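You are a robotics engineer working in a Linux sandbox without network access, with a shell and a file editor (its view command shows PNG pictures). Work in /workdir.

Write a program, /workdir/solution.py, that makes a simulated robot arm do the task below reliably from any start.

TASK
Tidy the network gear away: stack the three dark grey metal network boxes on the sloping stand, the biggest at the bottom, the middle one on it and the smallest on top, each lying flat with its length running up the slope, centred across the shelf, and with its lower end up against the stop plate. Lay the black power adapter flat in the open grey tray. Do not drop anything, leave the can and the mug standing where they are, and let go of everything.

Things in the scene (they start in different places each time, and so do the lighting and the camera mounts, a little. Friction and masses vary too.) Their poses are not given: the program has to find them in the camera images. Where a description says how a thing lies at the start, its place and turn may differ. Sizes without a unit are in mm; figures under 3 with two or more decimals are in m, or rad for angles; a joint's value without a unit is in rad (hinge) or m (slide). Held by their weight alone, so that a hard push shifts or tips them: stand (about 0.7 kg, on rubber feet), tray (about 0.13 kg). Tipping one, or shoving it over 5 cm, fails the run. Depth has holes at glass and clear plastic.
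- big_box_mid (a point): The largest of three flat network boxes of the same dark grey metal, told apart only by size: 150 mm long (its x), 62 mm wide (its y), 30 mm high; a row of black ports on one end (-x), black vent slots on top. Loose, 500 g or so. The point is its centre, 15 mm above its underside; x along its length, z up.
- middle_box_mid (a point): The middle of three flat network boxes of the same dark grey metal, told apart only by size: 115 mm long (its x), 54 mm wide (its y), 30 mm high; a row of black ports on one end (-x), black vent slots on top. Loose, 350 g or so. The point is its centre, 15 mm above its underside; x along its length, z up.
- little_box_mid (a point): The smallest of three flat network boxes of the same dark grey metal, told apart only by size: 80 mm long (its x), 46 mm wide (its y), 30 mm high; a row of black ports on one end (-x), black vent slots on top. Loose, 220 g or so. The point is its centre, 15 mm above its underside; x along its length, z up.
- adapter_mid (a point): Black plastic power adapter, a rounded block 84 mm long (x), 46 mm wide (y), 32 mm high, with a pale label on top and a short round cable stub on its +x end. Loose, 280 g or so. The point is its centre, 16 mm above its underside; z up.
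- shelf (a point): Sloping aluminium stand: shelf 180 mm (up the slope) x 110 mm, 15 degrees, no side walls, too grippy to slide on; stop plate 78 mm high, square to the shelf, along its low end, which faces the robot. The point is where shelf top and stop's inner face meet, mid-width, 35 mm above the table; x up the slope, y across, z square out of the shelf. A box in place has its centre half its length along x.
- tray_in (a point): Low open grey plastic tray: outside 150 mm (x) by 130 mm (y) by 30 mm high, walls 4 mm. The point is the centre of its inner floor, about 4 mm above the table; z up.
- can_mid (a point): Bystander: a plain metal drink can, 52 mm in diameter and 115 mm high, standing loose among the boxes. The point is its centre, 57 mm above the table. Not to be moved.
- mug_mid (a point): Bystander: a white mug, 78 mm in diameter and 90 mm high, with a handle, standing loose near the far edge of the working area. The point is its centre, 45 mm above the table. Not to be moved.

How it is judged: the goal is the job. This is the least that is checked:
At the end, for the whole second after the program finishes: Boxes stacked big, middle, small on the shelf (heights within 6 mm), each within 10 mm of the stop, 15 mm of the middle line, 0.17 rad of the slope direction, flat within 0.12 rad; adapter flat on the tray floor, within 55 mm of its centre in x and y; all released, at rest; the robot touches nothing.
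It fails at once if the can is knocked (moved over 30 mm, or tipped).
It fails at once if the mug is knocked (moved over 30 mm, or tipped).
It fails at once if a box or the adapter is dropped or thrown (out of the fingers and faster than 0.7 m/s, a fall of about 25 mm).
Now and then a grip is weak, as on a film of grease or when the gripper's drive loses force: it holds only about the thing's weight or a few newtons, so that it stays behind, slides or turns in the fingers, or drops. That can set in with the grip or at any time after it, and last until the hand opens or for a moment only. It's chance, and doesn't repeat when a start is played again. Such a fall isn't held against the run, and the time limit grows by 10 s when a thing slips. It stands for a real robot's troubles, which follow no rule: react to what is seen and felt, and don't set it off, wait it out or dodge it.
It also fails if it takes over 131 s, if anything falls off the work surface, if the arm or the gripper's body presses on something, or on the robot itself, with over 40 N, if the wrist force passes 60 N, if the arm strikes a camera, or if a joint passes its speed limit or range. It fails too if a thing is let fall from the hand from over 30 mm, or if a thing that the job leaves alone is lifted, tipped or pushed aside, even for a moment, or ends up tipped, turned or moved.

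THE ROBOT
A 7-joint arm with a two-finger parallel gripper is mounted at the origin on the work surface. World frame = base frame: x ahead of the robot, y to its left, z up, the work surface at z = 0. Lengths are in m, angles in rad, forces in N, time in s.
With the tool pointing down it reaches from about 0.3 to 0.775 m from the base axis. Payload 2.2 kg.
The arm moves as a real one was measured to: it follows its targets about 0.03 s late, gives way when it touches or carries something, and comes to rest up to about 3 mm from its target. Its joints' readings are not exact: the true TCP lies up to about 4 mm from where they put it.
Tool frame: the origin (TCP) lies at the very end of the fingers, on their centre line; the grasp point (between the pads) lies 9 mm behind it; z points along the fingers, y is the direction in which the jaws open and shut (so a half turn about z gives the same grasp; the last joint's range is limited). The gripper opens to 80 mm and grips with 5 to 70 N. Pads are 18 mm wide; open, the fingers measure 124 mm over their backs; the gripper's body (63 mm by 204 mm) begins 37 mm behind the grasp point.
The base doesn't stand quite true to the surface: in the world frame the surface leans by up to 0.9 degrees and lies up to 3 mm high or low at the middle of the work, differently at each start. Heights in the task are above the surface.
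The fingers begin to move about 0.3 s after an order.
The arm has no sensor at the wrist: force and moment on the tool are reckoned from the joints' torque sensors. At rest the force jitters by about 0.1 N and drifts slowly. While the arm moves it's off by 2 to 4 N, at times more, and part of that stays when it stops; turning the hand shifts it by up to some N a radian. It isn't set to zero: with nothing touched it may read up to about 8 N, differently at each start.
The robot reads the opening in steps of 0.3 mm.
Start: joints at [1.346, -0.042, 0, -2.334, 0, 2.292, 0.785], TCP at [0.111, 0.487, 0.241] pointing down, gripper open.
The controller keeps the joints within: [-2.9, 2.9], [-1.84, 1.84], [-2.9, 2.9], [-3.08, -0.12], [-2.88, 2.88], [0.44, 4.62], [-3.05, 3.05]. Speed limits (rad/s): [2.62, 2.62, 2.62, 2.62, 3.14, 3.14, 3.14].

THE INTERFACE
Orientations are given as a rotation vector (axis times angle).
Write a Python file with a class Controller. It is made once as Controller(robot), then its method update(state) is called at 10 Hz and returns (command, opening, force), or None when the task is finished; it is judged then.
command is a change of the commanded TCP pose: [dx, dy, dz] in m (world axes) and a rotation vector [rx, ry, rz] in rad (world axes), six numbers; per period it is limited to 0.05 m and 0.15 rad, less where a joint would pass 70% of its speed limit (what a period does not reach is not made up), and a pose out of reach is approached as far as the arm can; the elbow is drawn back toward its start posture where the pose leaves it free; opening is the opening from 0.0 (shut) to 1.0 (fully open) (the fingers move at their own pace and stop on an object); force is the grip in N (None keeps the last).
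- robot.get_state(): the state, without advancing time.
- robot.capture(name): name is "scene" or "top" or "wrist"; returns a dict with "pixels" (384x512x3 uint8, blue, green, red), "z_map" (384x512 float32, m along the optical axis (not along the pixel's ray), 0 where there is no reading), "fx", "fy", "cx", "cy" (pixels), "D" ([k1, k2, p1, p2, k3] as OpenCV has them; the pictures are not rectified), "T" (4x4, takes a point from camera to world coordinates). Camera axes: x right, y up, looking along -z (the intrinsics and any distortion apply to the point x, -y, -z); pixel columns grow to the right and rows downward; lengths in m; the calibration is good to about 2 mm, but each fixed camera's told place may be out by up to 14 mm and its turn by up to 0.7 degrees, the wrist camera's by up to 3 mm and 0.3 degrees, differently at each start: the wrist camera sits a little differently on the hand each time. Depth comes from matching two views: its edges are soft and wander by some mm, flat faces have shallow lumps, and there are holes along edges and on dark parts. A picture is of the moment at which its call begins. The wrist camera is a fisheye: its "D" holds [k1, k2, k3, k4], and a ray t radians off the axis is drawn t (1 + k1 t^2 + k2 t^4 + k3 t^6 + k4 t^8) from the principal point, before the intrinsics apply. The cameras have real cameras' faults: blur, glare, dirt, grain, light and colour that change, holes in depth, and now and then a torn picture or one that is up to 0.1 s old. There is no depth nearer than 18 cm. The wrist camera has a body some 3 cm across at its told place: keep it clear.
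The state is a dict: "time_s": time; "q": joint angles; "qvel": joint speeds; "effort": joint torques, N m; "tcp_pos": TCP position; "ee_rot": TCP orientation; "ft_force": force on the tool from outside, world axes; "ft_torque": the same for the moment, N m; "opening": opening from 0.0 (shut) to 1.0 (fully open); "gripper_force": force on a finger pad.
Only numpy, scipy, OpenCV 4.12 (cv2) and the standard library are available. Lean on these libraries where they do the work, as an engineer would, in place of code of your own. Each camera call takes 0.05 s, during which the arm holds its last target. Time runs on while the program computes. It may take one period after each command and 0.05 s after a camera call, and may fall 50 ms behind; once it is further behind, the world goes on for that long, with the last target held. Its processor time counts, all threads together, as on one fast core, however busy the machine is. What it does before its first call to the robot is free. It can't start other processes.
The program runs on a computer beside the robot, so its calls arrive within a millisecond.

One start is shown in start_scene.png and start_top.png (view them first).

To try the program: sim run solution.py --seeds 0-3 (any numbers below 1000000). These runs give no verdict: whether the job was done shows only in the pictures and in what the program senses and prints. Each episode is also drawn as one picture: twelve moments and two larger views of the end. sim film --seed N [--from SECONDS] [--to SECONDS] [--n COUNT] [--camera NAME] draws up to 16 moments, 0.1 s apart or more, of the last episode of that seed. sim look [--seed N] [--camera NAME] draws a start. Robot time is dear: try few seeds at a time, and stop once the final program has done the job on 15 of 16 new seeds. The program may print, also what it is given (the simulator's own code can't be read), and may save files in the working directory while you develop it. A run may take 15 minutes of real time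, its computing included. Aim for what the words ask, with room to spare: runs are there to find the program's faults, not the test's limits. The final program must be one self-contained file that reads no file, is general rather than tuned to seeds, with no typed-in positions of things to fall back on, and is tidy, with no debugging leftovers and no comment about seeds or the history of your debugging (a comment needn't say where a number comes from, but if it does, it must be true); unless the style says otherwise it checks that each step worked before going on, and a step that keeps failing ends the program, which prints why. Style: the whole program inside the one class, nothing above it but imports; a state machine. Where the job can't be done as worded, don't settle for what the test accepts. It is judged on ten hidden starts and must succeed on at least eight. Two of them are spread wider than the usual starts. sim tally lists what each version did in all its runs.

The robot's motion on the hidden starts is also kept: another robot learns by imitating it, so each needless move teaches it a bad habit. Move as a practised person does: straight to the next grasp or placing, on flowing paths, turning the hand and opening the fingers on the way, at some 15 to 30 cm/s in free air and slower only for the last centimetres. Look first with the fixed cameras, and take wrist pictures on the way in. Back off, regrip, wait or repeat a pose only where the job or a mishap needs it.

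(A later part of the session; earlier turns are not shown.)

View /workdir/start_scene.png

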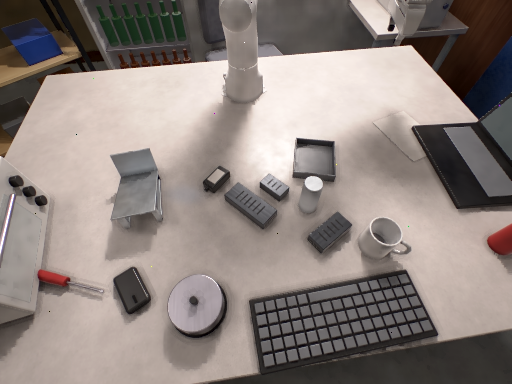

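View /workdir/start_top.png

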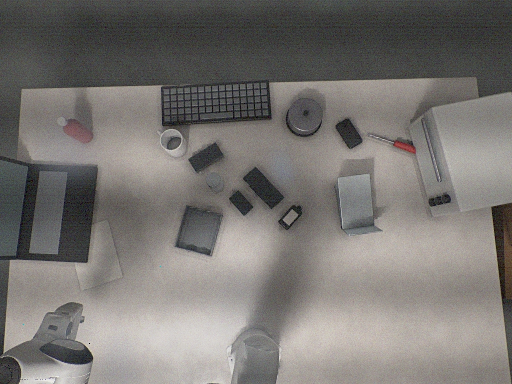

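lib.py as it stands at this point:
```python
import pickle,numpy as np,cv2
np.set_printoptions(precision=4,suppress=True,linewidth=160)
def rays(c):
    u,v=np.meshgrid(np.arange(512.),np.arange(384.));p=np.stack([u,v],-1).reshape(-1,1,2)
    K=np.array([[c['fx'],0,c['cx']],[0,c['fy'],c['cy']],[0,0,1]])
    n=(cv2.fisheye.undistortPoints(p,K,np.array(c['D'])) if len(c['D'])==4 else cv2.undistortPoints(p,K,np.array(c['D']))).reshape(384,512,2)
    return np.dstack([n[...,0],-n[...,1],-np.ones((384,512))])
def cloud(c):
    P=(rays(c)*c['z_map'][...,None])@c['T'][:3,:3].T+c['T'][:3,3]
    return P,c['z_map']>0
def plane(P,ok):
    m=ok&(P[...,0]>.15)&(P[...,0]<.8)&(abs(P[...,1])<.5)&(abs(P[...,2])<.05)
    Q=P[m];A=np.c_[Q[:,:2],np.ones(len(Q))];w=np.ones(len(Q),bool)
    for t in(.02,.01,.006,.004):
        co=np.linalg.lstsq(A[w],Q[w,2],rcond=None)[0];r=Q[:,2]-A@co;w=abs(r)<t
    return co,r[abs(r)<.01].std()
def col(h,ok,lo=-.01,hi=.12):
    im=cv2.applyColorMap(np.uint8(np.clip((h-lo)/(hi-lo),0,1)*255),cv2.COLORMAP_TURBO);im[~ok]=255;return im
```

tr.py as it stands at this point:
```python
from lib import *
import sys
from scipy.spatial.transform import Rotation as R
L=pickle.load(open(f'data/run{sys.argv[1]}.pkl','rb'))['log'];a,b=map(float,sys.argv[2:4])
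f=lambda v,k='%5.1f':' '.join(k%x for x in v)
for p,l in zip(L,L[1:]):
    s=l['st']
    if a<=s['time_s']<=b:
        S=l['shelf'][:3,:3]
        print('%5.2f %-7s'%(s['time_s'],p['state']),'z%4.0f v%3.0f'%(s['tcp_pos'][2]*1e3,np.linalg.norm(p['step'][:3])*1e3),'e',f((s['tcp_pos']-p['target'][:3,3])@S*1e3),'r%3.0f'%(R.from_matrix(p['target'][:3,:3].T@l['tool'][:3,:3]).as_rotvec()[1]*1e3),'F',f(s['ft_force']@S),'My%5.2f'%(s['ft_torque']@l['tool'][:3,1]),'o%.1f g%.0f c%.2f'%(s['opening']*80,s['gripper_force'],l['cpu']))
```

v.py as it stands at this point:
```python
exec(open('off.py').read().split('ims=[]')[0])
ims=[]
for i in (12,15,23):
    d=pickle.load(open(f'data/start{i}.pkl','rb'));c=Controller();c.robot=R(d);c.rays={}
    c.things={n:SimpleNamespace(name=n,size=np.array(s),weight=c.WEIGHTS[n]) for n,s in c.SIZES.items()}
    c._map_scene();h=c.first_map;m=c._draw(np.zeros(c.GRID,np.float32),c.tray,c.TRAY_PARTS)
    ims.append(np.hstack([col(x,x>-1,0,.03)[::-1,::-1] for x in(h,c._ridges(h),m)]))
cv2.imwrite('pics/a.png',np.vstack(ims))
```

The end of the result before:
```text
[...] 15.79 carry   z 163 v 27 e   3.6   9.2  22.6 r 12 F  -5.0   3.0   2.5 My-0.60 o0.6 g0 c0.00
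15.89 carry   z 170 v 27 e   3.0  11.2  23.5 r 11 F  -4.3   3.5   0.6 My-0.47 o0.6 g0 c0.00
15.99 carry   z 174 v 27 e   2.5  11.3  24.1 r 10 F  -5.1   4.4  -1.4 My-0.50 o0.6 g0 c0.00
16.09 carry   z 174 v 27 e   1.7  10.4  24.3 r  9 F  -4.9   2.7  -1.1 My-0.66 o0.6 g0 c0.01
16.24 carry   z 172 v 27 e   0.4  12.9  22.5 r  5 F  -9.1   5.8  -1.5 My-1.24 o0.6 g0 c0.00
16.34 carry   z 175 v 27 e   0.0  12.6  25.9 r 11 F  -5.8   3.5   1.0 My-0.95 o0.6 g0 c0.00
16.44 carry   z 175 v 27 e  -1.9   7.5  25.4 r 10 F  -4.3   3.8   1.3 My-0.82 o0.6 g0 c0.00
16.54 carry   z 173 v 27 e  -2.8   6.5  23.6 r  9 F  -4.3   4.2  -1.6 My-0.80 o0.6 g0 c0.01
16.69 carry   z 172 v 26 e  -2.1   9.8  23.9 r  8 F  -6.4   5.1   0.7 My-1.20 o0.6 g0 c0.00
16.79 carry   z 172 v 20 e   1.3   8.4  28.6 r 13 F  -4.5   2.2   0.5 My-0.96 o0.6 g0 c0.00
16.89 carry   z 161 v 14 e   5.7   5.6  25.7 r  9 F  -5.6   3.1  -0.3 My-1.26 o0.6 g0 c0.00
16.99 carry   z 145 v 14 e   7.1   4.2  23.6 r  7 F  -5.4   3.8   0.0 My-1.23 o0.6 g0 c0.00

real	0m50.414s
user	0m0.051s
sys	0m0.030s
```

```bash
cd /workdir; python3 - <<'E'
from lib import *
L=pickle.load(open('data/run4.pkl','rb'))['log']
for l in L[0:44:2]+L[44:120:8]: print('%.2f'%l['st']['time_s'],l['st']['q'].round(2),l['st']['qvel'].round(2))
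for s in(4,5,6):
    L=pickle.load(open(f'data/run{s}.pkl','rb'))['log']
    print(np.abs([l['st']['qvel'] for l in L]).max(0).round(2))
    for p,l in zip(L,L[1:]):
        if p['state']!=l['state'] and l['state']=='carry': print(s,((l['st']['tcp_pos']-p['target'][:3,3])*1e3).round(1),l['st']['q'].round(2),l['st']['opening']*80,l['st']['time_s'])
E
```

View /workdir/pics/film_47_5.png

```text
0.00 [ 1.35 -0.04  0.   -2.34  0.    2.29  0.79] [-0. -0. -0.  0.  0. -0.  0.]
0.99 [ 1.35 -0.05  0.   -2.33  0.    2.28  0.79] [ 0.   -0.15 -0.    0.12  0.   -0.26 -0.  ]
1.19 [ 1.35 -0.09 -0.   -2.31  0.    2.22  0.78] [-0.01 -0.16 -0.02 -0.02  0.   -0.17 -0.13]
1.39 [ 1.33 -0.14 -0.02 -2.36 -0.    2.21  0.68] [-0.14 -0.46 -0.19 -0.51 -0.04  0.04 -0.71]
1.59 [ 1.3  -0.26 -0.07 -2.49 -0.02  2.23  0.51] [-0.17 -0.59 -0.28 -0.68 -0.13  0.1  -0.94]
1.79 [ 1.26 -0.36 -0.13 -2.61 -0.06  2.24  0.32] [-0.22 -0.51 -0.32 -0.53 -0.22  0.04 -0.94]
1.99 [ 1.21 -0.47 -0.2  -2.71 -0.11  2.24  0.13] [-0.31 -0.5  -0.35 -0.46 -0.3   0.   -0.98]
2.19 [ 1.14 -0.56 -0.27 -2.79 -0.18  2.24 -0.07] [-0.4  -0.41 -0.37 -0.35 -0.35 -0.05 -1.03]
2.39 [ 1.05 -0.63 -0.35 -2.85 -0.25  2.23 -0.28] [-0.44 -0.31 -0.44 -0.23 -0.41 -0.07 -1.08]
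2.59 [ 0.96 -0.68 -0.45 -2.88 -0.34  2.22 -0.5 ] [-0.43 -0.17 -0.5  -0.09 -0.44 -0.04 -1.12]
2.79 [ 0.88 -0.7  -0.55 -2.88 -0.42  2.21 -0.73] [-0.38 -0.02 -0.54  0.02 -0.42  0.   -1.14]
2.99 [ 0.82 -0.69 -0.66 -2.87 -0.5   2.21 -0.96] [-0.3   0.11 -0.55  0.17 -0.34  0.02 -1.17]
3.19 [ 0.76 -0.64 -0.77 -2.82 -0.55  2.24 -1.19] [-0.21  0.34 -0.5   0.28 -0.15  0.16 -1.23]
3.39 [ 0.73 -0.56 -0.86 -2.76 -0.56  2.27 -1.45] [-0.15  0.48 -0.45  0.35  0.02  0.23 -1.29]
3.59 [ 0.72 -0.45 -0.96 -2.68 -0.52  2.33 -1.72] [ 0.01  0.66 -0.53  0.39  0.33  0.34 -1.4 ]
3.84 [ 0.77 -0.29 -1.09 -2.62 -0.4   2.43 -1.99] [ 0.46  1.18 -0.87  0.25  1.    0.78 -1.5 ]
4.09 [ 0.9  -0.03 -1.2  -2.61 -0.06  2.58 -2.26] [ 0.37  0.76 -0.1  -0.    1.89  0.18 -1.3 ]
4.29 [ 0.85  0.2  -1.09 -2.59  0.38  2.63 -2.58] [-1.22  1.25  1.71  0.22  2.15  0.33 -1.38]
4.49 [ 0.62  0.35 -0.81 -2.56  0.6   2.7  -2.73] [-0.85  0.16  0.85  0.07  0.42  0.28 -0.38]
4.69 [ 0.49  0.37 -0.68 -2.55  0.65  2.74 -2.78] [-0.48  0.19  0.55  0.06  0.12  0.2  -0.08]
4.89 [ 0.41  0.4  -0.59 -2.54  0.66  2.77 -2.78] [-0.32  0.02  0.31  0.02 -0.    0.11  0.  ]
5.09 [ 0.36  0.4  -0.54 -2.54  0.64  2.79 -2.77] [-0.23 -0.03  0.19  0.   -0.2   0.06  0.15]
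5.29 [ 0.32  0.38 -0.51 -2.54  0.6   2.8  -2.74] [-0.2  -0.05  0.16 -0.03 -0.2   0.06  0.13]
6.14 [ 0.27  0.22 -0.5  -2.59  0.29  2.74 -2.51] [ 0.29 -0.38 -0.05 -0.13 -0.67 -0.16  0.72]
6.99 [ 0.45  0.02 -0.27 -2.56  0.03  2.57 -2.02] [ 0.2   0.19  0.4   0.25  0.08 -0.07  0.31]
7.89 [ 0.6   0.34 -0.04 -2.23  0.06  2.55 -1.83] [ 0.24  0.71  0.13  0.57 -0.    0.12  0.21]
8.74 [ 0.61  0.53 -0.01 -2.13  0.06  2.64 -1.81] [-0.01  0.03  0.01  0.01 -0.01  0.03 -0.  ]
9.54 [ 0.6   0.55 -0.   -2.12  0.05  2.66 -1.81] [-0.01  0.04  0.01  0.01 -0.01  0.03  0.01]
10.34 [ 0.6   0.56  0.   -2.12  0.04  2.66 -1.8 ] [-0.01 -0.    0.    0.   -0.01 -0.    0.01]
11.14 [ 0.59  0.46 -0.01 -2.16  0.05  2.6  -1.73] [-0.   -0.27 -0.16 -0.29  0.12 -0.    0.53]
11.99 [ 0.58  0.11 -0.21 -2.47  0.09  2.58 -0.98] [-0.11 -0.42 -0.2  -0.29 -0.17 -0.12  1.12]
12.84 [ 0.35 -0.17 -0.28 -2.6  -0.06  2.44 -0.16] [-0.17  0.02  0.04 -0.08  0.    0.02  0.85]
[1.37 1.32 1.71 0.89 2.29 0.94 2.32]
4 [ 1.1  3.5 23.9] [ 0.26  0.37 -0.46 -2.54  0.54  2.81 -2.7 ] 20.8 5.5917
4 [-0.2  3.8 23.1] [ 0.17  0.31 -0.09 -2.63  0.16  2.94 -0.22] 59.42857142857142 14.6917
4 [-0.4  3.5 22.8] [ 0.16  0.56  0.14 -2.22 -0.01  2.93  0.37] 51.70285714285715 24.4917
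4 [-1.7  0.7 18.5] [-0.08  0.76  0.03 -1.74  0.19  2.43  1.85] 44.86857142857143 33.9917
[0.74 0.91 0.55 0.69 0.56 0.89 1.56]
5 [-0.2  0.3  0.3] [ 0.28  0.71  0.12 -2.    0.69  2.99  0.73] 49.02857142857143 5.0167
5 [-0.6  0.4  0.4] [-0.06  0.67  0.03 -2.    0.    2.66  0.76] 61.21142857142857 13.2167
5 [-0.2  1.   0.1] [-0.22  0.64 -0.11 -2.08  0.19  2.7   1.72] 53.18857142857142 21.7167
5 [-0.3  0.3  0.6] [ 0.1   0.43  0.   -2.52  0.1   2.94  0.23] 45.462857142857146 30.4167
[0.52 1.05 0.65 1.05 1.26 0.87 1.58]
6 [0.8 0.5 0.5] [ 0.64  0.36 -0.17 -2.6   0.35  2.94 -1.58] 45.462857142857146 4.6333
6 [-0.1  0.4  0.5] [ 0.19  0.6  -0.05 -2.11  0.08  2.69 -1.12] 61.21142857142857 11.6333
6 [-0.   0.7  0.9] [-0.73  0.46  0.33 -2.41  0.7   2.84 -1.25] 53.18857142857142 19.6833
6 [-0.4  0.6  0.4] [-0.26  0.78 -0.03 -1.76  0.04  2.52 -0.33] 45.462857142857146 27.7833
```

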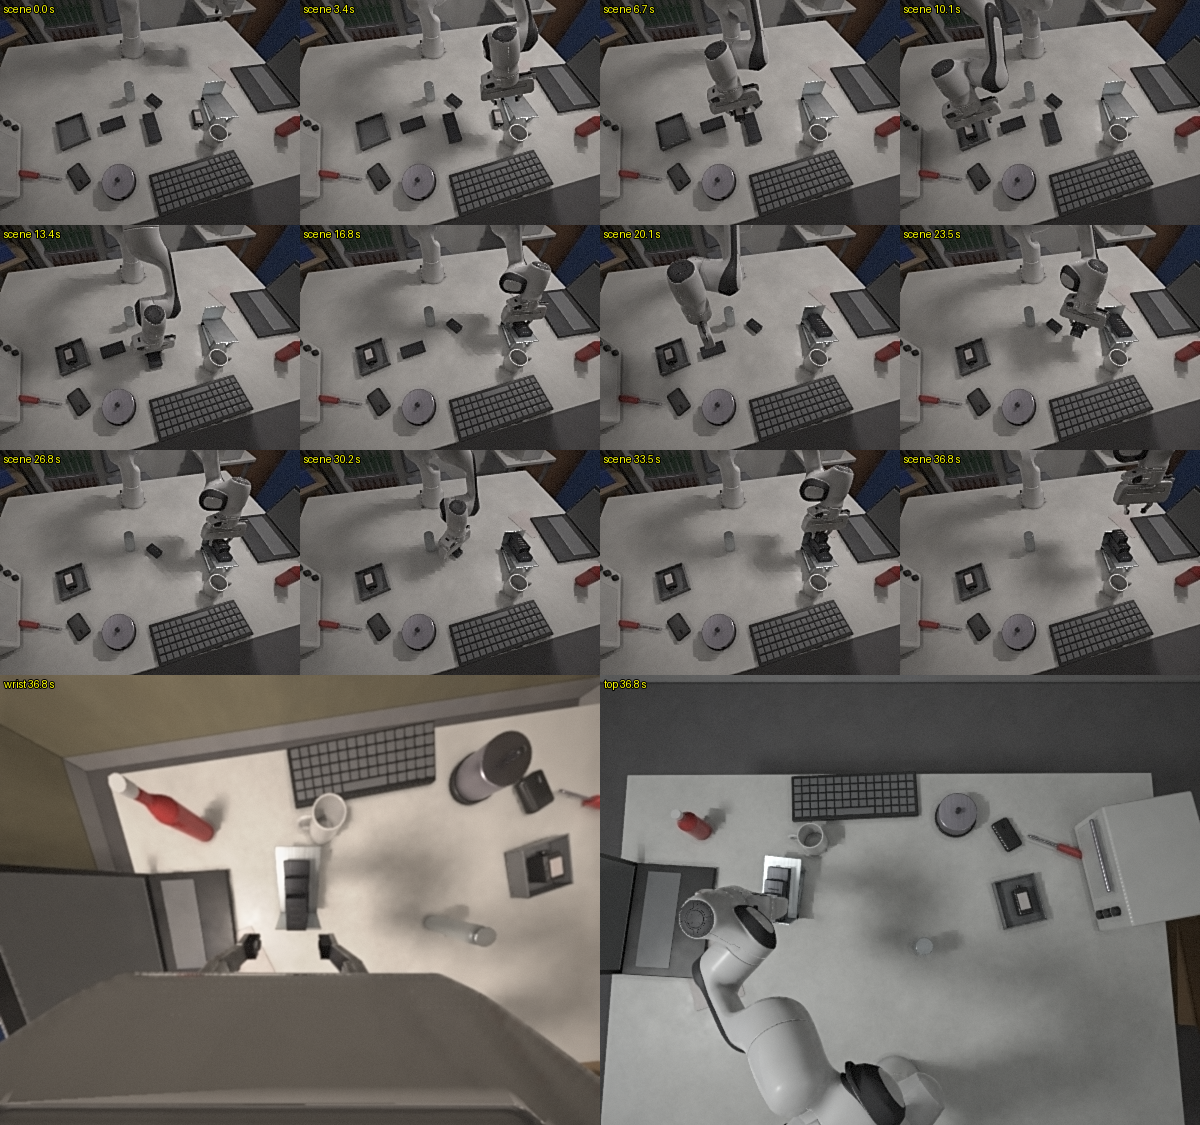

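```bash
cd /workdir; python3 tr.py 5 4.4 5.9; echo; python3 tr.py 5 9.0 10.3; echo;python3 tr.py 5 12.6 18.3; echo; python3 tr.py 6 19 25.5 | awk 'NR<14||NR>30'
cat > pv.py <<'E'
from lib import *
import sys
P=[p for p in pickle.load(open(f'data/run{sys.argv[1]}.pkl','rb'))['pics'] if p['cam']=='wrist' and float(sys.argv[2])<=p['t']<=float(sys.argv[3])][:8]
ims=[]
for p in P:
    Q,ok=cloud(p['pic']);im=p['pic']['pixels'].copy();cv2.putText(im,'%s %.1f'%(p['state'],p['t']),(5,20),0,.6,(0,255,255),2)
    ims.append(np.vstack([im[:330],col(Q[...,2],ok)[:330]]))
ims+=[ims[0]*0]*(-len(ims)%4)
cv2.imwrite('pics/a.png',np.vstack([np.hstack(ims[k:k+4]) for k in range(0,len(ims),4)]))
E
python3 pv.py 5 11.2 20
```

View /workdir/pics/a.png

```text
 4.42 reach   z  18 v  2 e  -0.5   0.1   1.3 r -0 F   3.8  -7.5   1.0 My 0.88 o74.3 g0 c0.00
 4.52 grip    z  17 v  0 e  -0.3   0.2   0.9 r -0 F   2.8  -7.9   3.3 My 0.63 o74.3 g1 c0.00
 4.62 grip    z  18 v  0 e   0.2   0.5   0.9 r -0 F   4.1  -7.6   1.0 My 0.95 o68.0 g0 c0.00
 4.72 grip    z  17 v  0 e   0.1   0.6   0.6 r -0 F   4.2  -7.7   0.7 My 1.03 o58.5 g0 c0.00
 4.82 grip    z  17 v  0 e  -0.1   0.3   0.3 r -0 F   4.4  -7.7  -0.4 My 1.12 o49.3 g57 c0.00
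 4.92 grip    z  17 v  0 e  -0.2   0.3   0.3 r -1 F   4.2  -7.8  -0.1 My 1.07 o49.0 g57 c0.00
 5.02 grip    z  17 v  0 e  -0.1   0.3   0.3 r -1 F   4.3  -7.7  -0.3 My 1.07 o49.0 g57 c0.02
 5.17 carry   z  17 v  3 e  -0.8   0.3  -2.8 r -1 F   3.6  -7.7  -2.2 My 1.01 o49.0 g57 c0.00
 5.27 carry   z  22 v 10 e  -1.2   0.6  -8.0 r  3 F   3.4  -7.1  -4.9 My 1.19 o49.0 g57 c0.00
 5.37 carry   z  35 v 11 e  -0.4   1.7  -6.0 r  5 F   3.8  -7.1  -5.0 My 1.48 o49.0 g57 c0.00
 5.47 carry   z  48 v  9 e   0.3   4.6  -1.0 r  3 F   3.6  -6.8  -5.1 My 1.57 o49.0 g57 c0.00
 5.57 carry   z  54 v 16 e  -0.8   7.6  -3.8 r  5 F   3.3  -5.7  -5.7 My 1.39 o49.0 g57 c0.00
 5.67 carry   z  62 v 23 e  -0.8   8.0  -7.5 r  7 F   1.7  -6.0  -6.3 My 0.89 o49.0 g57 c0.01
 5.82 carry   z  76 v 27 e   0.8   7.8  -5.3 r  4 F   3.0  -5.5  -3.8 My 0.86 o49.0 g57 c0.00

 9.07 release z  19 v  0 e   1.2   1.2   6.1 r  2 F   3.7  -2.5  12.1 My 0.29 o48.7 g57 c0.00
 9.17 release z  19 v  0 e   1.2   1.2   6.1 r  2 F   3.8  -2.2  12.2 My 0.33 o48.7 g57 c0.00
 9.27 release z  19 v  0 e   1.2   1.2   6.1 r  2 F   3.9  -2.1  12.4 My 0.30 o48.7 g57 c0.00
 9.37 release z  16 v  0 e  -0.3   1.3   3.2 r  0 F   4.2  -5.0   1.0 My 0.31 o55.0 g0 c0.14
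 9.47 reach   z  12 v  3 e  -2.3   1.3  -3.6 r -0 F   2.8  -4.3  -1.4 My 0.16 o57.6 g0 c0.00
 9.57 reach   z  19 v 10 e  -0.7  -0.0  -7.0 r  4 F   2.4  -5.3  -2.9 My 0.13 o57.9 g0 c0.00
 9.67 reach   z  34 v 12 e   1.0  -0.4  -4.3 r  4 F   3.5  -4.2  -2.2 My 0.52 o57.9 g0 c0.00
 9.77 reach   z  47 v 10 e   1.1  -3.2   0.0 r  6 F   4.0  -5.8  -0.3 My 0.49 o57.9 g0 c0.00
 9.87 reach   z  53 v 17 e  -0.4  -7.3  -2.1 r  8 F   2.0  -7.1  -1.0 My-0.06 o57.9 g0 c0.00
 9.97 reach   z  60 v 24 e   0.2  -7.0  -4.6 r  9 F   2.5  -7.0  -3.7 My 0.31 o57.9 g0 c0.00
10.07 reach   z  71 v 27 e   2.2  -4.7  -3.4 r 10 F   3.7  -5.7  -1.5 My 0.41 o57.9 g0 c0.00
10.17 reach   z  81 v 27 e   2.4  -3.1  -2.4 r 11 F   3.7  -4.9  -2.5 My 0.73 o64.2 g0 c0.00
10.27 reach   z  89 v 27 e   1.1  -4.0  -3.0 r 10 F   2.7  -5.8  -2.5 My 0.46 o73.7 g0 c0.00

12.62 reach   z   6 v  2 e  -0.8   0.8   1.3 r -0 F   3.5  -5.5  -0.4 My 0.81 o79.9 g0 c0.00
12.72 grip    z   5 v  0 e  -1.0   0.8   0.5 r -0 F   3.3  -5.6  -0.5 My 0.80 o79.9 g0 c0.00
12.82 grip    z   5 v  0 e  -0.7   0.7   0.5 r  0 F   3.1  -5.4  -0.1 My 0.63 o74.0 g0 c0.00
12.92 grip    z   5 v  0 e  -0.6   0.5   0.6 r  1 F   3.0  -5.7  -0.4 My 0.68 o64.5 g0 c0.00
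13.02 grip    z   5 v  0 e  -0.6   0.3   0.6 r  1 F   3.3  -6.0  -0.6 My 0.79 o61.2 g60 c0.00
13.12 grip    z   5 v  0 e  -0.6   0.3   0.6 r  1 F   3.2  -5.9  -0.5 My 0.79 o61.2 g60 c0.00
13.22 grip    z   5 v  0 e  -0.6   0.3   0.6 r  1 F   3.3  -6.1  -0.2 My 0.79 o61.2 g60 c0.01
13.37 carry   z   5 v  3 e  -1.3   0.3  -2.6 r  1 F   2.5  -5.7  -4.9 My 0.89 o61.2 g60 c0.00
13.47 carry   z   9 v 10 e  -2.2   0.5  -9.1 r  2 F   1.3  -5.8  -8.5 My 1.01 o61.2 g60 c0.00
13.57 carry   z  22 v 12 e  -1.0   0.5  -8.4 r  4 F   2.1  -4.9  -8.2 My 1.34 o61.2 g60 c0.00
13.67 carry   z  38 v 12 e   1.2  -2.9  -3.6 r  1 F   3.8  -6.9  -6.1 My 1.50 o61.2 g60 c0.00
13.77 carry   z  50 v 19 e   1.2  -6.1  -6.1 r -1 F   4.0  -7.2  -8.0 My 1.77 o61.2 g60 c0.00
13.87 carry   z  64 v 26 e   0.6  -5.6  -9.9 r -1 F   3.2  -7.4  -7.7 My 1.30 o61.2 g60 c0.01
14.02 carry   z  84 v 27 e   0.1  -3.8  -6.8 r -4 F   3.5  -6.5  -6.0 My 1.15 o61.2 g60 c0.00
14.12 carry   z  98 v 27 e   2.1  -9.5  -6.7 r -6 F   3.1  -8.0  -6.4 My 1.04 o61.2 g60 c0.00
14.22 carry   z 111 v 27 e   1.8  -5.2  -2.3 r -7 F   4.5  -5.0  -4.3 My 1.46 o61.2 g60 c0.00
14.32 carry   z 117 v 27 e  -0.2  -1.6  -0.8 r -9 F   2.1  -4.8  -6.4 My 1.17 o61.2 g60 c0.00
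14.47 carry   z 117 v 27 e  -0.4  -7.6  -2.8 r-12 F   2.3 -10.1  -6.5 My 0.70 o61.2 g60 c0.00
14.57 carry   z 119 v 27 e   2.5 -12.1  -1.4 r -8 F   2.7  -8.0  -5.7 My 0.68 o61.2 g60 c0.00
14.67 carry   z 119 v 27 e  -2.0  -3.9  -0.1 r-11 F   0.7  -4.7  -5.4 My 0.41 o61.2 g60 c0.00
14.77 carry   z 118 v 27 e  -3.9  -1.8  -0.5 r-12 F   1.4  -6.0  -2.2 My 0.17 o61.2 g60 c0.01
14.92 carry   z 117 v 27 e  -0.4  -9.7  -1.6 r-13 F   3.1 -10.5  -3.8 My 0.43 o61.2 g60 c0.00
15.02 carry   z 117 v 27 e   2.5 -12.5  -0.5 r -9 F   3.7  -8.0  -3.9 My 0.64 o61.2 g60 c0.00
15.12 carry   z 114 v 25 e  -3.1  -3.1   0.2 r-11 F  -0.4  -5.1  -4.6 My-0.05 o61.2 g60 c0.00
15.22 carry   z 109 v 19 e  -5.9   1.8   0.2 r-10 F  -1.4  -3.7  -4.3 My-0.30 o61.2 g60 c0.00
15.32 carry   z 104 v 12 e  -3.3  -0.2   0.6 r -8 F   1.2  -4.4  -4.6 My 0.26 o61.2 g60 c0.00
15.42 carry   z  97 v  9 e  -1.6   0.4   1.5 r -6 F   2.2  -4.1  -4.9 My 0.51 o61.2 g60 c0.00
15.52 carry   z  87 v  9 e  -1.8  -0.7   0.8 r -7 F   1.5  -5.3  -4.2 My 0.31 o61.2 g60 c0.00
15.67 carry   z  78 v  7 e  -1.8  -0.9  -0.9 r -5 F   2.2  -5.2  -4.5 My 0.47 o61.2 g60 c0.00
15.77 carry   z  75 v  5 e  -1.5  -0.6   0.8 r -5 F   2.1  -5.0  -3.5 My 0.36 o61.2 g60 c0.00
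15.87 carry   z  69 v  4 e  -2.2  -0.6  -0.8 r -5 F   1.5  -3.5  -4.2 My 0.22 o61.2 g60 c0.00
15.97 abut    z  66 v  2 e  -1.5  -0.7  -3.7 r -4 F   0.8  -4.7  -5.0 My-0.02 o61.2 g60 c0.00
16.07 abut    z  67 v  2 e  -0.2   0.2  -2.9 r -2 F   0.9  -4.5  -4.3 My 0.05 o61.2 g60 c0.00
16.17 abut    z  67 v  2 e  -0.2   0.7  -2.5 r -2 F   2.6  -5.0  -4.8 My 0.57 o61.2 g60 c0.00
16.27 abut    z  67 v  2 e   1.1   0.4  -2.3 r  0 F   4.0  -4.8  -5.6 My 0.88 o61.2 g60 c0.00
16.37 abut    z  67 v  2 e   1.9   0.1  -2.3 r  1 F   4.9  -5.2  -5.5 My 1.09 o61.2 g60 c0.00
16.47 abut    z  67 v  2 e   1.9  -0.1  -2.2 r  1 F   6.0  -5.7  -5.4 My 1.46 o61.2 g60 c0.00
16.57 lower   z  66 v  2 e   0.5  -0.1  -1.0 r  0 F   5.7  -5.2  -5.2 My 1.44 o61.2 g60 c0.00
16.67 lower   z  65 v  2 e   0.3  -0.4  -0.0 r -0 F   5.6  -4.2  -4.5 My 1.30 o61.2 g60 c0.00
16.77 lower   z  64 v  2 e   0.4  -0.7   0.3 r  1 F   2.5  -7.4   1.8 My 0.43 o61.2 g60 c0.00
16.87 lower   z  64 v  2 e   0.3  -0.6   1.8 r  1 F   3.8  -6.9   3.3 My 0.70 o61.2 g60 c0.00
16.97 release z  64 v  0 e   0.3  -0.6   1.8 r  1 F   4.0  -6.6   3.1 My 0.70 o61.2 g60 c0.00
17.07 release z  64 v  0 e   0.3  -0.6   1.8 r  1 F   3.7  -6.7   3.1 My 0.67 o61.2 g60 c0.00
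17.17 release z  64 v  0 e   0.3  -0.6   1.8 r  1 F   3.9  -6.7   3.1 My 0.66 o61.2 g60 c0.00
17.27 release z  63 v  0 e  -0.4  -0.1   1.0 r -0 F   3.7  -5.3  -0.5 My 0.81 o67.5 g0 c0.00
17.37 release z  63 v  0 e  -0.9   0.1   0.2 r -0 F   2.9  -4.9  -0.3 My 0.62 o73.1 g0 c0.15
17.47 reach   z  64 v  3 e  -0.6   0.4  -2.3 r  2 F   2.3  -5.3  -1.9 My 0.56 o74.0 g0 c0.00
17.57 reach   z  70 v 10 e  -0.2   1.3  -6.4 r  5 F   2.3  -5.6  -4.1 My 0.74 o74.0 g0 c0.00
17.67 reach   z  83 v 11 e   0.9   1.6  -4.5 r  5 F   1.9  -4.6  -2.6 My 0.49 o74.0 g0 c0.00
17.77 reach   z  95 v  9 e   0.9   3.8   0.0 r  4 F   2.4  -4.2  -2.0 My 0.74 o74.0 g0 c0.00
17.87 reach   z 101 v 16 e  -0.5   7.0  -2.6 r  4 F   1.7  -3.2  -4.0 My 0.77 o74.0 g0 c0.00
17.97 reach   z 108 v 22 e  -0.0   8.1  -5.5 r  6 F   2.3  -2.2  -3.6 My 0.82 o74.0 g0 c0.00
18.07 reach   z 120 v 27 e   1.5   7.7  -4.4 r  7 F   3.6  -5.3  -2.7 My 1.30 o74.0 g0 c0.00
18.17 reach   z 131 v 27 e   1.9   6.3  -1.7 r  7 F   1.8  -4.2  -0.3 My 0.58 o74.0 g0 c0.00
18.27 reach   z 138 v 27 e   1.1   6.7  -1.1 r  6 F   3.4  -3.7  -1.2 My 1.23 o74.0 g0 c0.01

19.08 reach   z  20 v  2 e  -0.5   0.5   1.4 r -2 F  -0.8   3.7   2.9 My-0.08 o74.0 g0 c0.00
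19.18 grip    z  20 v  0 e  -0.7   0.6   0.6 r -1 F  -0.4   4.3   2.4 My 0.01 o74.0 g0 c0.00
19.28 grip    z  20 v  0 e  -0.4   0.7   0.7 r -0 F  -0.0   4.3   2.8 My 0.04 o67.7 g0 c0.00
19.38 grip    z  20 v  0 e  -0.2   0.8   0.9 r  1 F  -0.1   4.5   2.5 My 0.06 o58.2 g0 c0.00
19.48 grip    z  20 v  0 e  -0.0   0.7   1.0 r  1 F   0.1   4.3   2.7 My 0.01 o53.2 g60 c0.00
19.58 grip    z  20 v  0 e   0.0   0.7   0.9 r  2 F  -0.2   4.1   2.8 My-0.01 o53.2 g60 c0.00
19.68 grip    z  20 v  0 e   0.0   0.6   0.9 r  2 F  -0.1   4.2   2.9 My-0.01 o53.2 g60 c0.02
19.83 carry   z  20 v  3 e  -0.7   0.6  -2.2 r  1 F  -0.8   4.3  -0.1 My-0.20 o53.2 g60 c0.00
19.93 carry   z  24 v 10 e  -1.6   0.1  -8.2 r -1 F  -1.4   4.1  -4.0 My-0.37 o53.2 g60 c0.00
20.03 carry   z  37 v 11 e  -0.6   0.4  -7.1 r  0 F  -1.9   4.9  -2.0 My-0.27 o53.2 g60 c0.00
20.13 carry   z  51 v  8 e   0.7   2.6  -1.4 r  3 F  -1.3   6.3  -0.5 My 0.04 o53.2 g60 c0.00
20.23 carry   z  58 v 11 e  -1.4   5.5  -2.6 r  3 F  -2.1   6.4  -0.9 My-0.03 o53.2 g60 c0.00
20.33 carry   z  64 v 14 e  -2.8   6.0  -4.9 r  1 F  -3.5   5.0  -2.8 My-0.20 o53.2 g60 c0.00
22.28 carry   z 150 v 16 e   0.3   1.9   3.2 r  2 F  -7.6   1.2   0.5 My 0.62 o53.2 g60 c0.00
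22.38 carry   z 134 v 12 e  -0.6   2.4  -0.6 r  1 F  -8.0   1.1  -1.1 My 0.61 o53.2 g60 c0.00
22.48 carry   z 125 v  9 e  -0.7   1.6  -0.9 r  0 F  -8.6   0.6  -1.2 My 0.76 o53.2 g60 c0.01
22.63 carry   z 121 v  7 e   0.1   1.3   1.5 r -0 F  -9.1   1.4  -0.7 My 0.99 o53.2 g60 c0.00
22.73 carry   z 116 v  5 e   0.0   1.7   1.8 r  1 F  -8.6   1.5  -1.6 My 0.92 o53.2 g60 c0.00
22.83 carry   z 110 v  3 e  -0.5   1.6  -0.5 r  1 F -12.1   6.6  14.1 My 2.38 o53.2 g60 c0.00
22.93 abut    z 111 v  2 e   0.7   0.9  -0.3 r  0 F  -7.9   2.3   3.9 My 0.79 o53.2 g60 c0.00
23.03 lower   z 110 v  2 e   0.5   0.8   1.2 r  0 F  -8.2   2.6   6.6 My 1.06 o53.2 g60 c0.00
23.13 lower   z 110 v  2 e   0.5   0.8   2.6 r  1 F  -8.4   2.9  10.1 My 1.37 o53.2 g60 c0.00
23.23 lower   z 110 v  2 e   0.5   0.8   4.0 r  1 F  -8.5   3.0  12.9 My 1.57 o53.2 g60 c0.00
23.33 release z 110 v  0 e   0.5   0.8   4.0 r  1 F  -8.7   3.0  14.0 My 1.69 o53.2 g60 c0.00
23.43 release z 110 v  0 e   0.5   0.8   4.0 r  1 F  -8.8   3.0  14.1 My 1.67 o53.2 g60 c0.00
23.53 release z 110 v  0 e   0.5   0.8   4.0 r  2 F  -8.7   3.0  13.9 My 1.68 o53.2 g60 c0.00
23.63 release z 108 v  0 e   0.0   0.8   1.8 r  1 F  -6.5   1.0   4.9 My 0.67 o59.4 g0 c0.00
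23.73 release z 106 v  0 e  -0.4   1.1  -0.7 r  1 F  -7.1   0.9   4.0 My 0.76 o65.1 g0 c0.08
23.83 reach   z 107 v  3 e  -0.2   0.6  -2.7 r -1 F  -7.2   1.7   2.7 My 0.85 o66.0 g0 c0.00
23.93 reach   z 114 v 10 e  -0.5   0.1  -6.3 r -3 F  -6.7  -0.3  -1.3 My 0.92 o66.0 g0 c0.00
24.03 reach   z 127 v 11 e   0.0   0.1  -4.2 r -3 F  -5.4   1.0   1.6 My 0.66 o66.0 g0 c0.00
24.13 reach   z 139 v  7 e   0.1  -0.8   0.9 r -3 F  -6.1  -0.1   3.1 My 0.83 o66.0 g0 c0.00
24.23 reach   z 143 v 10 e  -2.0  -2.9   0.0 r -3 F  -7.8  -1.1   1.9 My 1.03 o66.0 g0 c0.00
24.33 reach   z 145 v 13 e  -2.4  -3.4  -2.1 r -3 F  -5.9   0.9   0.8 My 0.76 o66.0 g0 c0.00
24.43 reach   z 149 v 17 e  -2.1  -3.5  -1.3 r -2 F  -7.1  -0.7   2.4 My 0.83 o66.0 g0 c0.00
24.53 reach   z 153 v 18 e  -1.6  -2.8  -0.2 r -2 F  -6.8   2.5   2.1 My 1.01 o66.0 g0 c0.00
24.63 reach   z 155 v 18 e  -2.0  -2.5  -0.5 r -1 F  -5.6   2.7   2.2 My 0.77 o66.0 g0 c0.00
24.78 reach   z 157 v 18 e  -3.3  -3.7  -0.7 r  2 F  -7.4   1.1   2.3 My 0.83 o66.0 g0 c0.00
24.88 reach   z 161 v 18 e  -3.9  -6.2   0.2 r  2 F  -5.4   0.3   1.7 My 0.56 o66.0 g0 c0.00
24.98 reach   z 165 v 18 e  -2.1  -1.8   1.0 r  2 F  -4.2   3.8   2.2 My 0.72 o66.0 g0 c0.00
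25.08 reach   z 168 v 18 e  -2.6  -0.6   1.1 r  3 F  -4.0   4.0   3.3 My 0.55 o66.0 g0 c0.00
25.18 reach   z 170 v 18 e  -3.3  -3.0   0.8 r  3 F  -4.1   3.5   3.7 My 0.44 o66.0 g0 c0.00
25.28 reach   z 173 v 18 e  -3.1  -3.6   0.5 r  3 F  -4.3   4.2   3.8 My 0.54 o66.0 g0 c0.00
25.38 reach   z 176 v 18 e  -3.0  -2.3   0.3 r  4 F  -2.6   4.8   2.2 My 0.59 o66.0 g0 c0.00
25.48 reach   z 178 v 18 e  -3.2  -2.0   0.3 r  5 F  -2.4   3.5   1.3 My 0.43 o66.0 g0 c0.00
```

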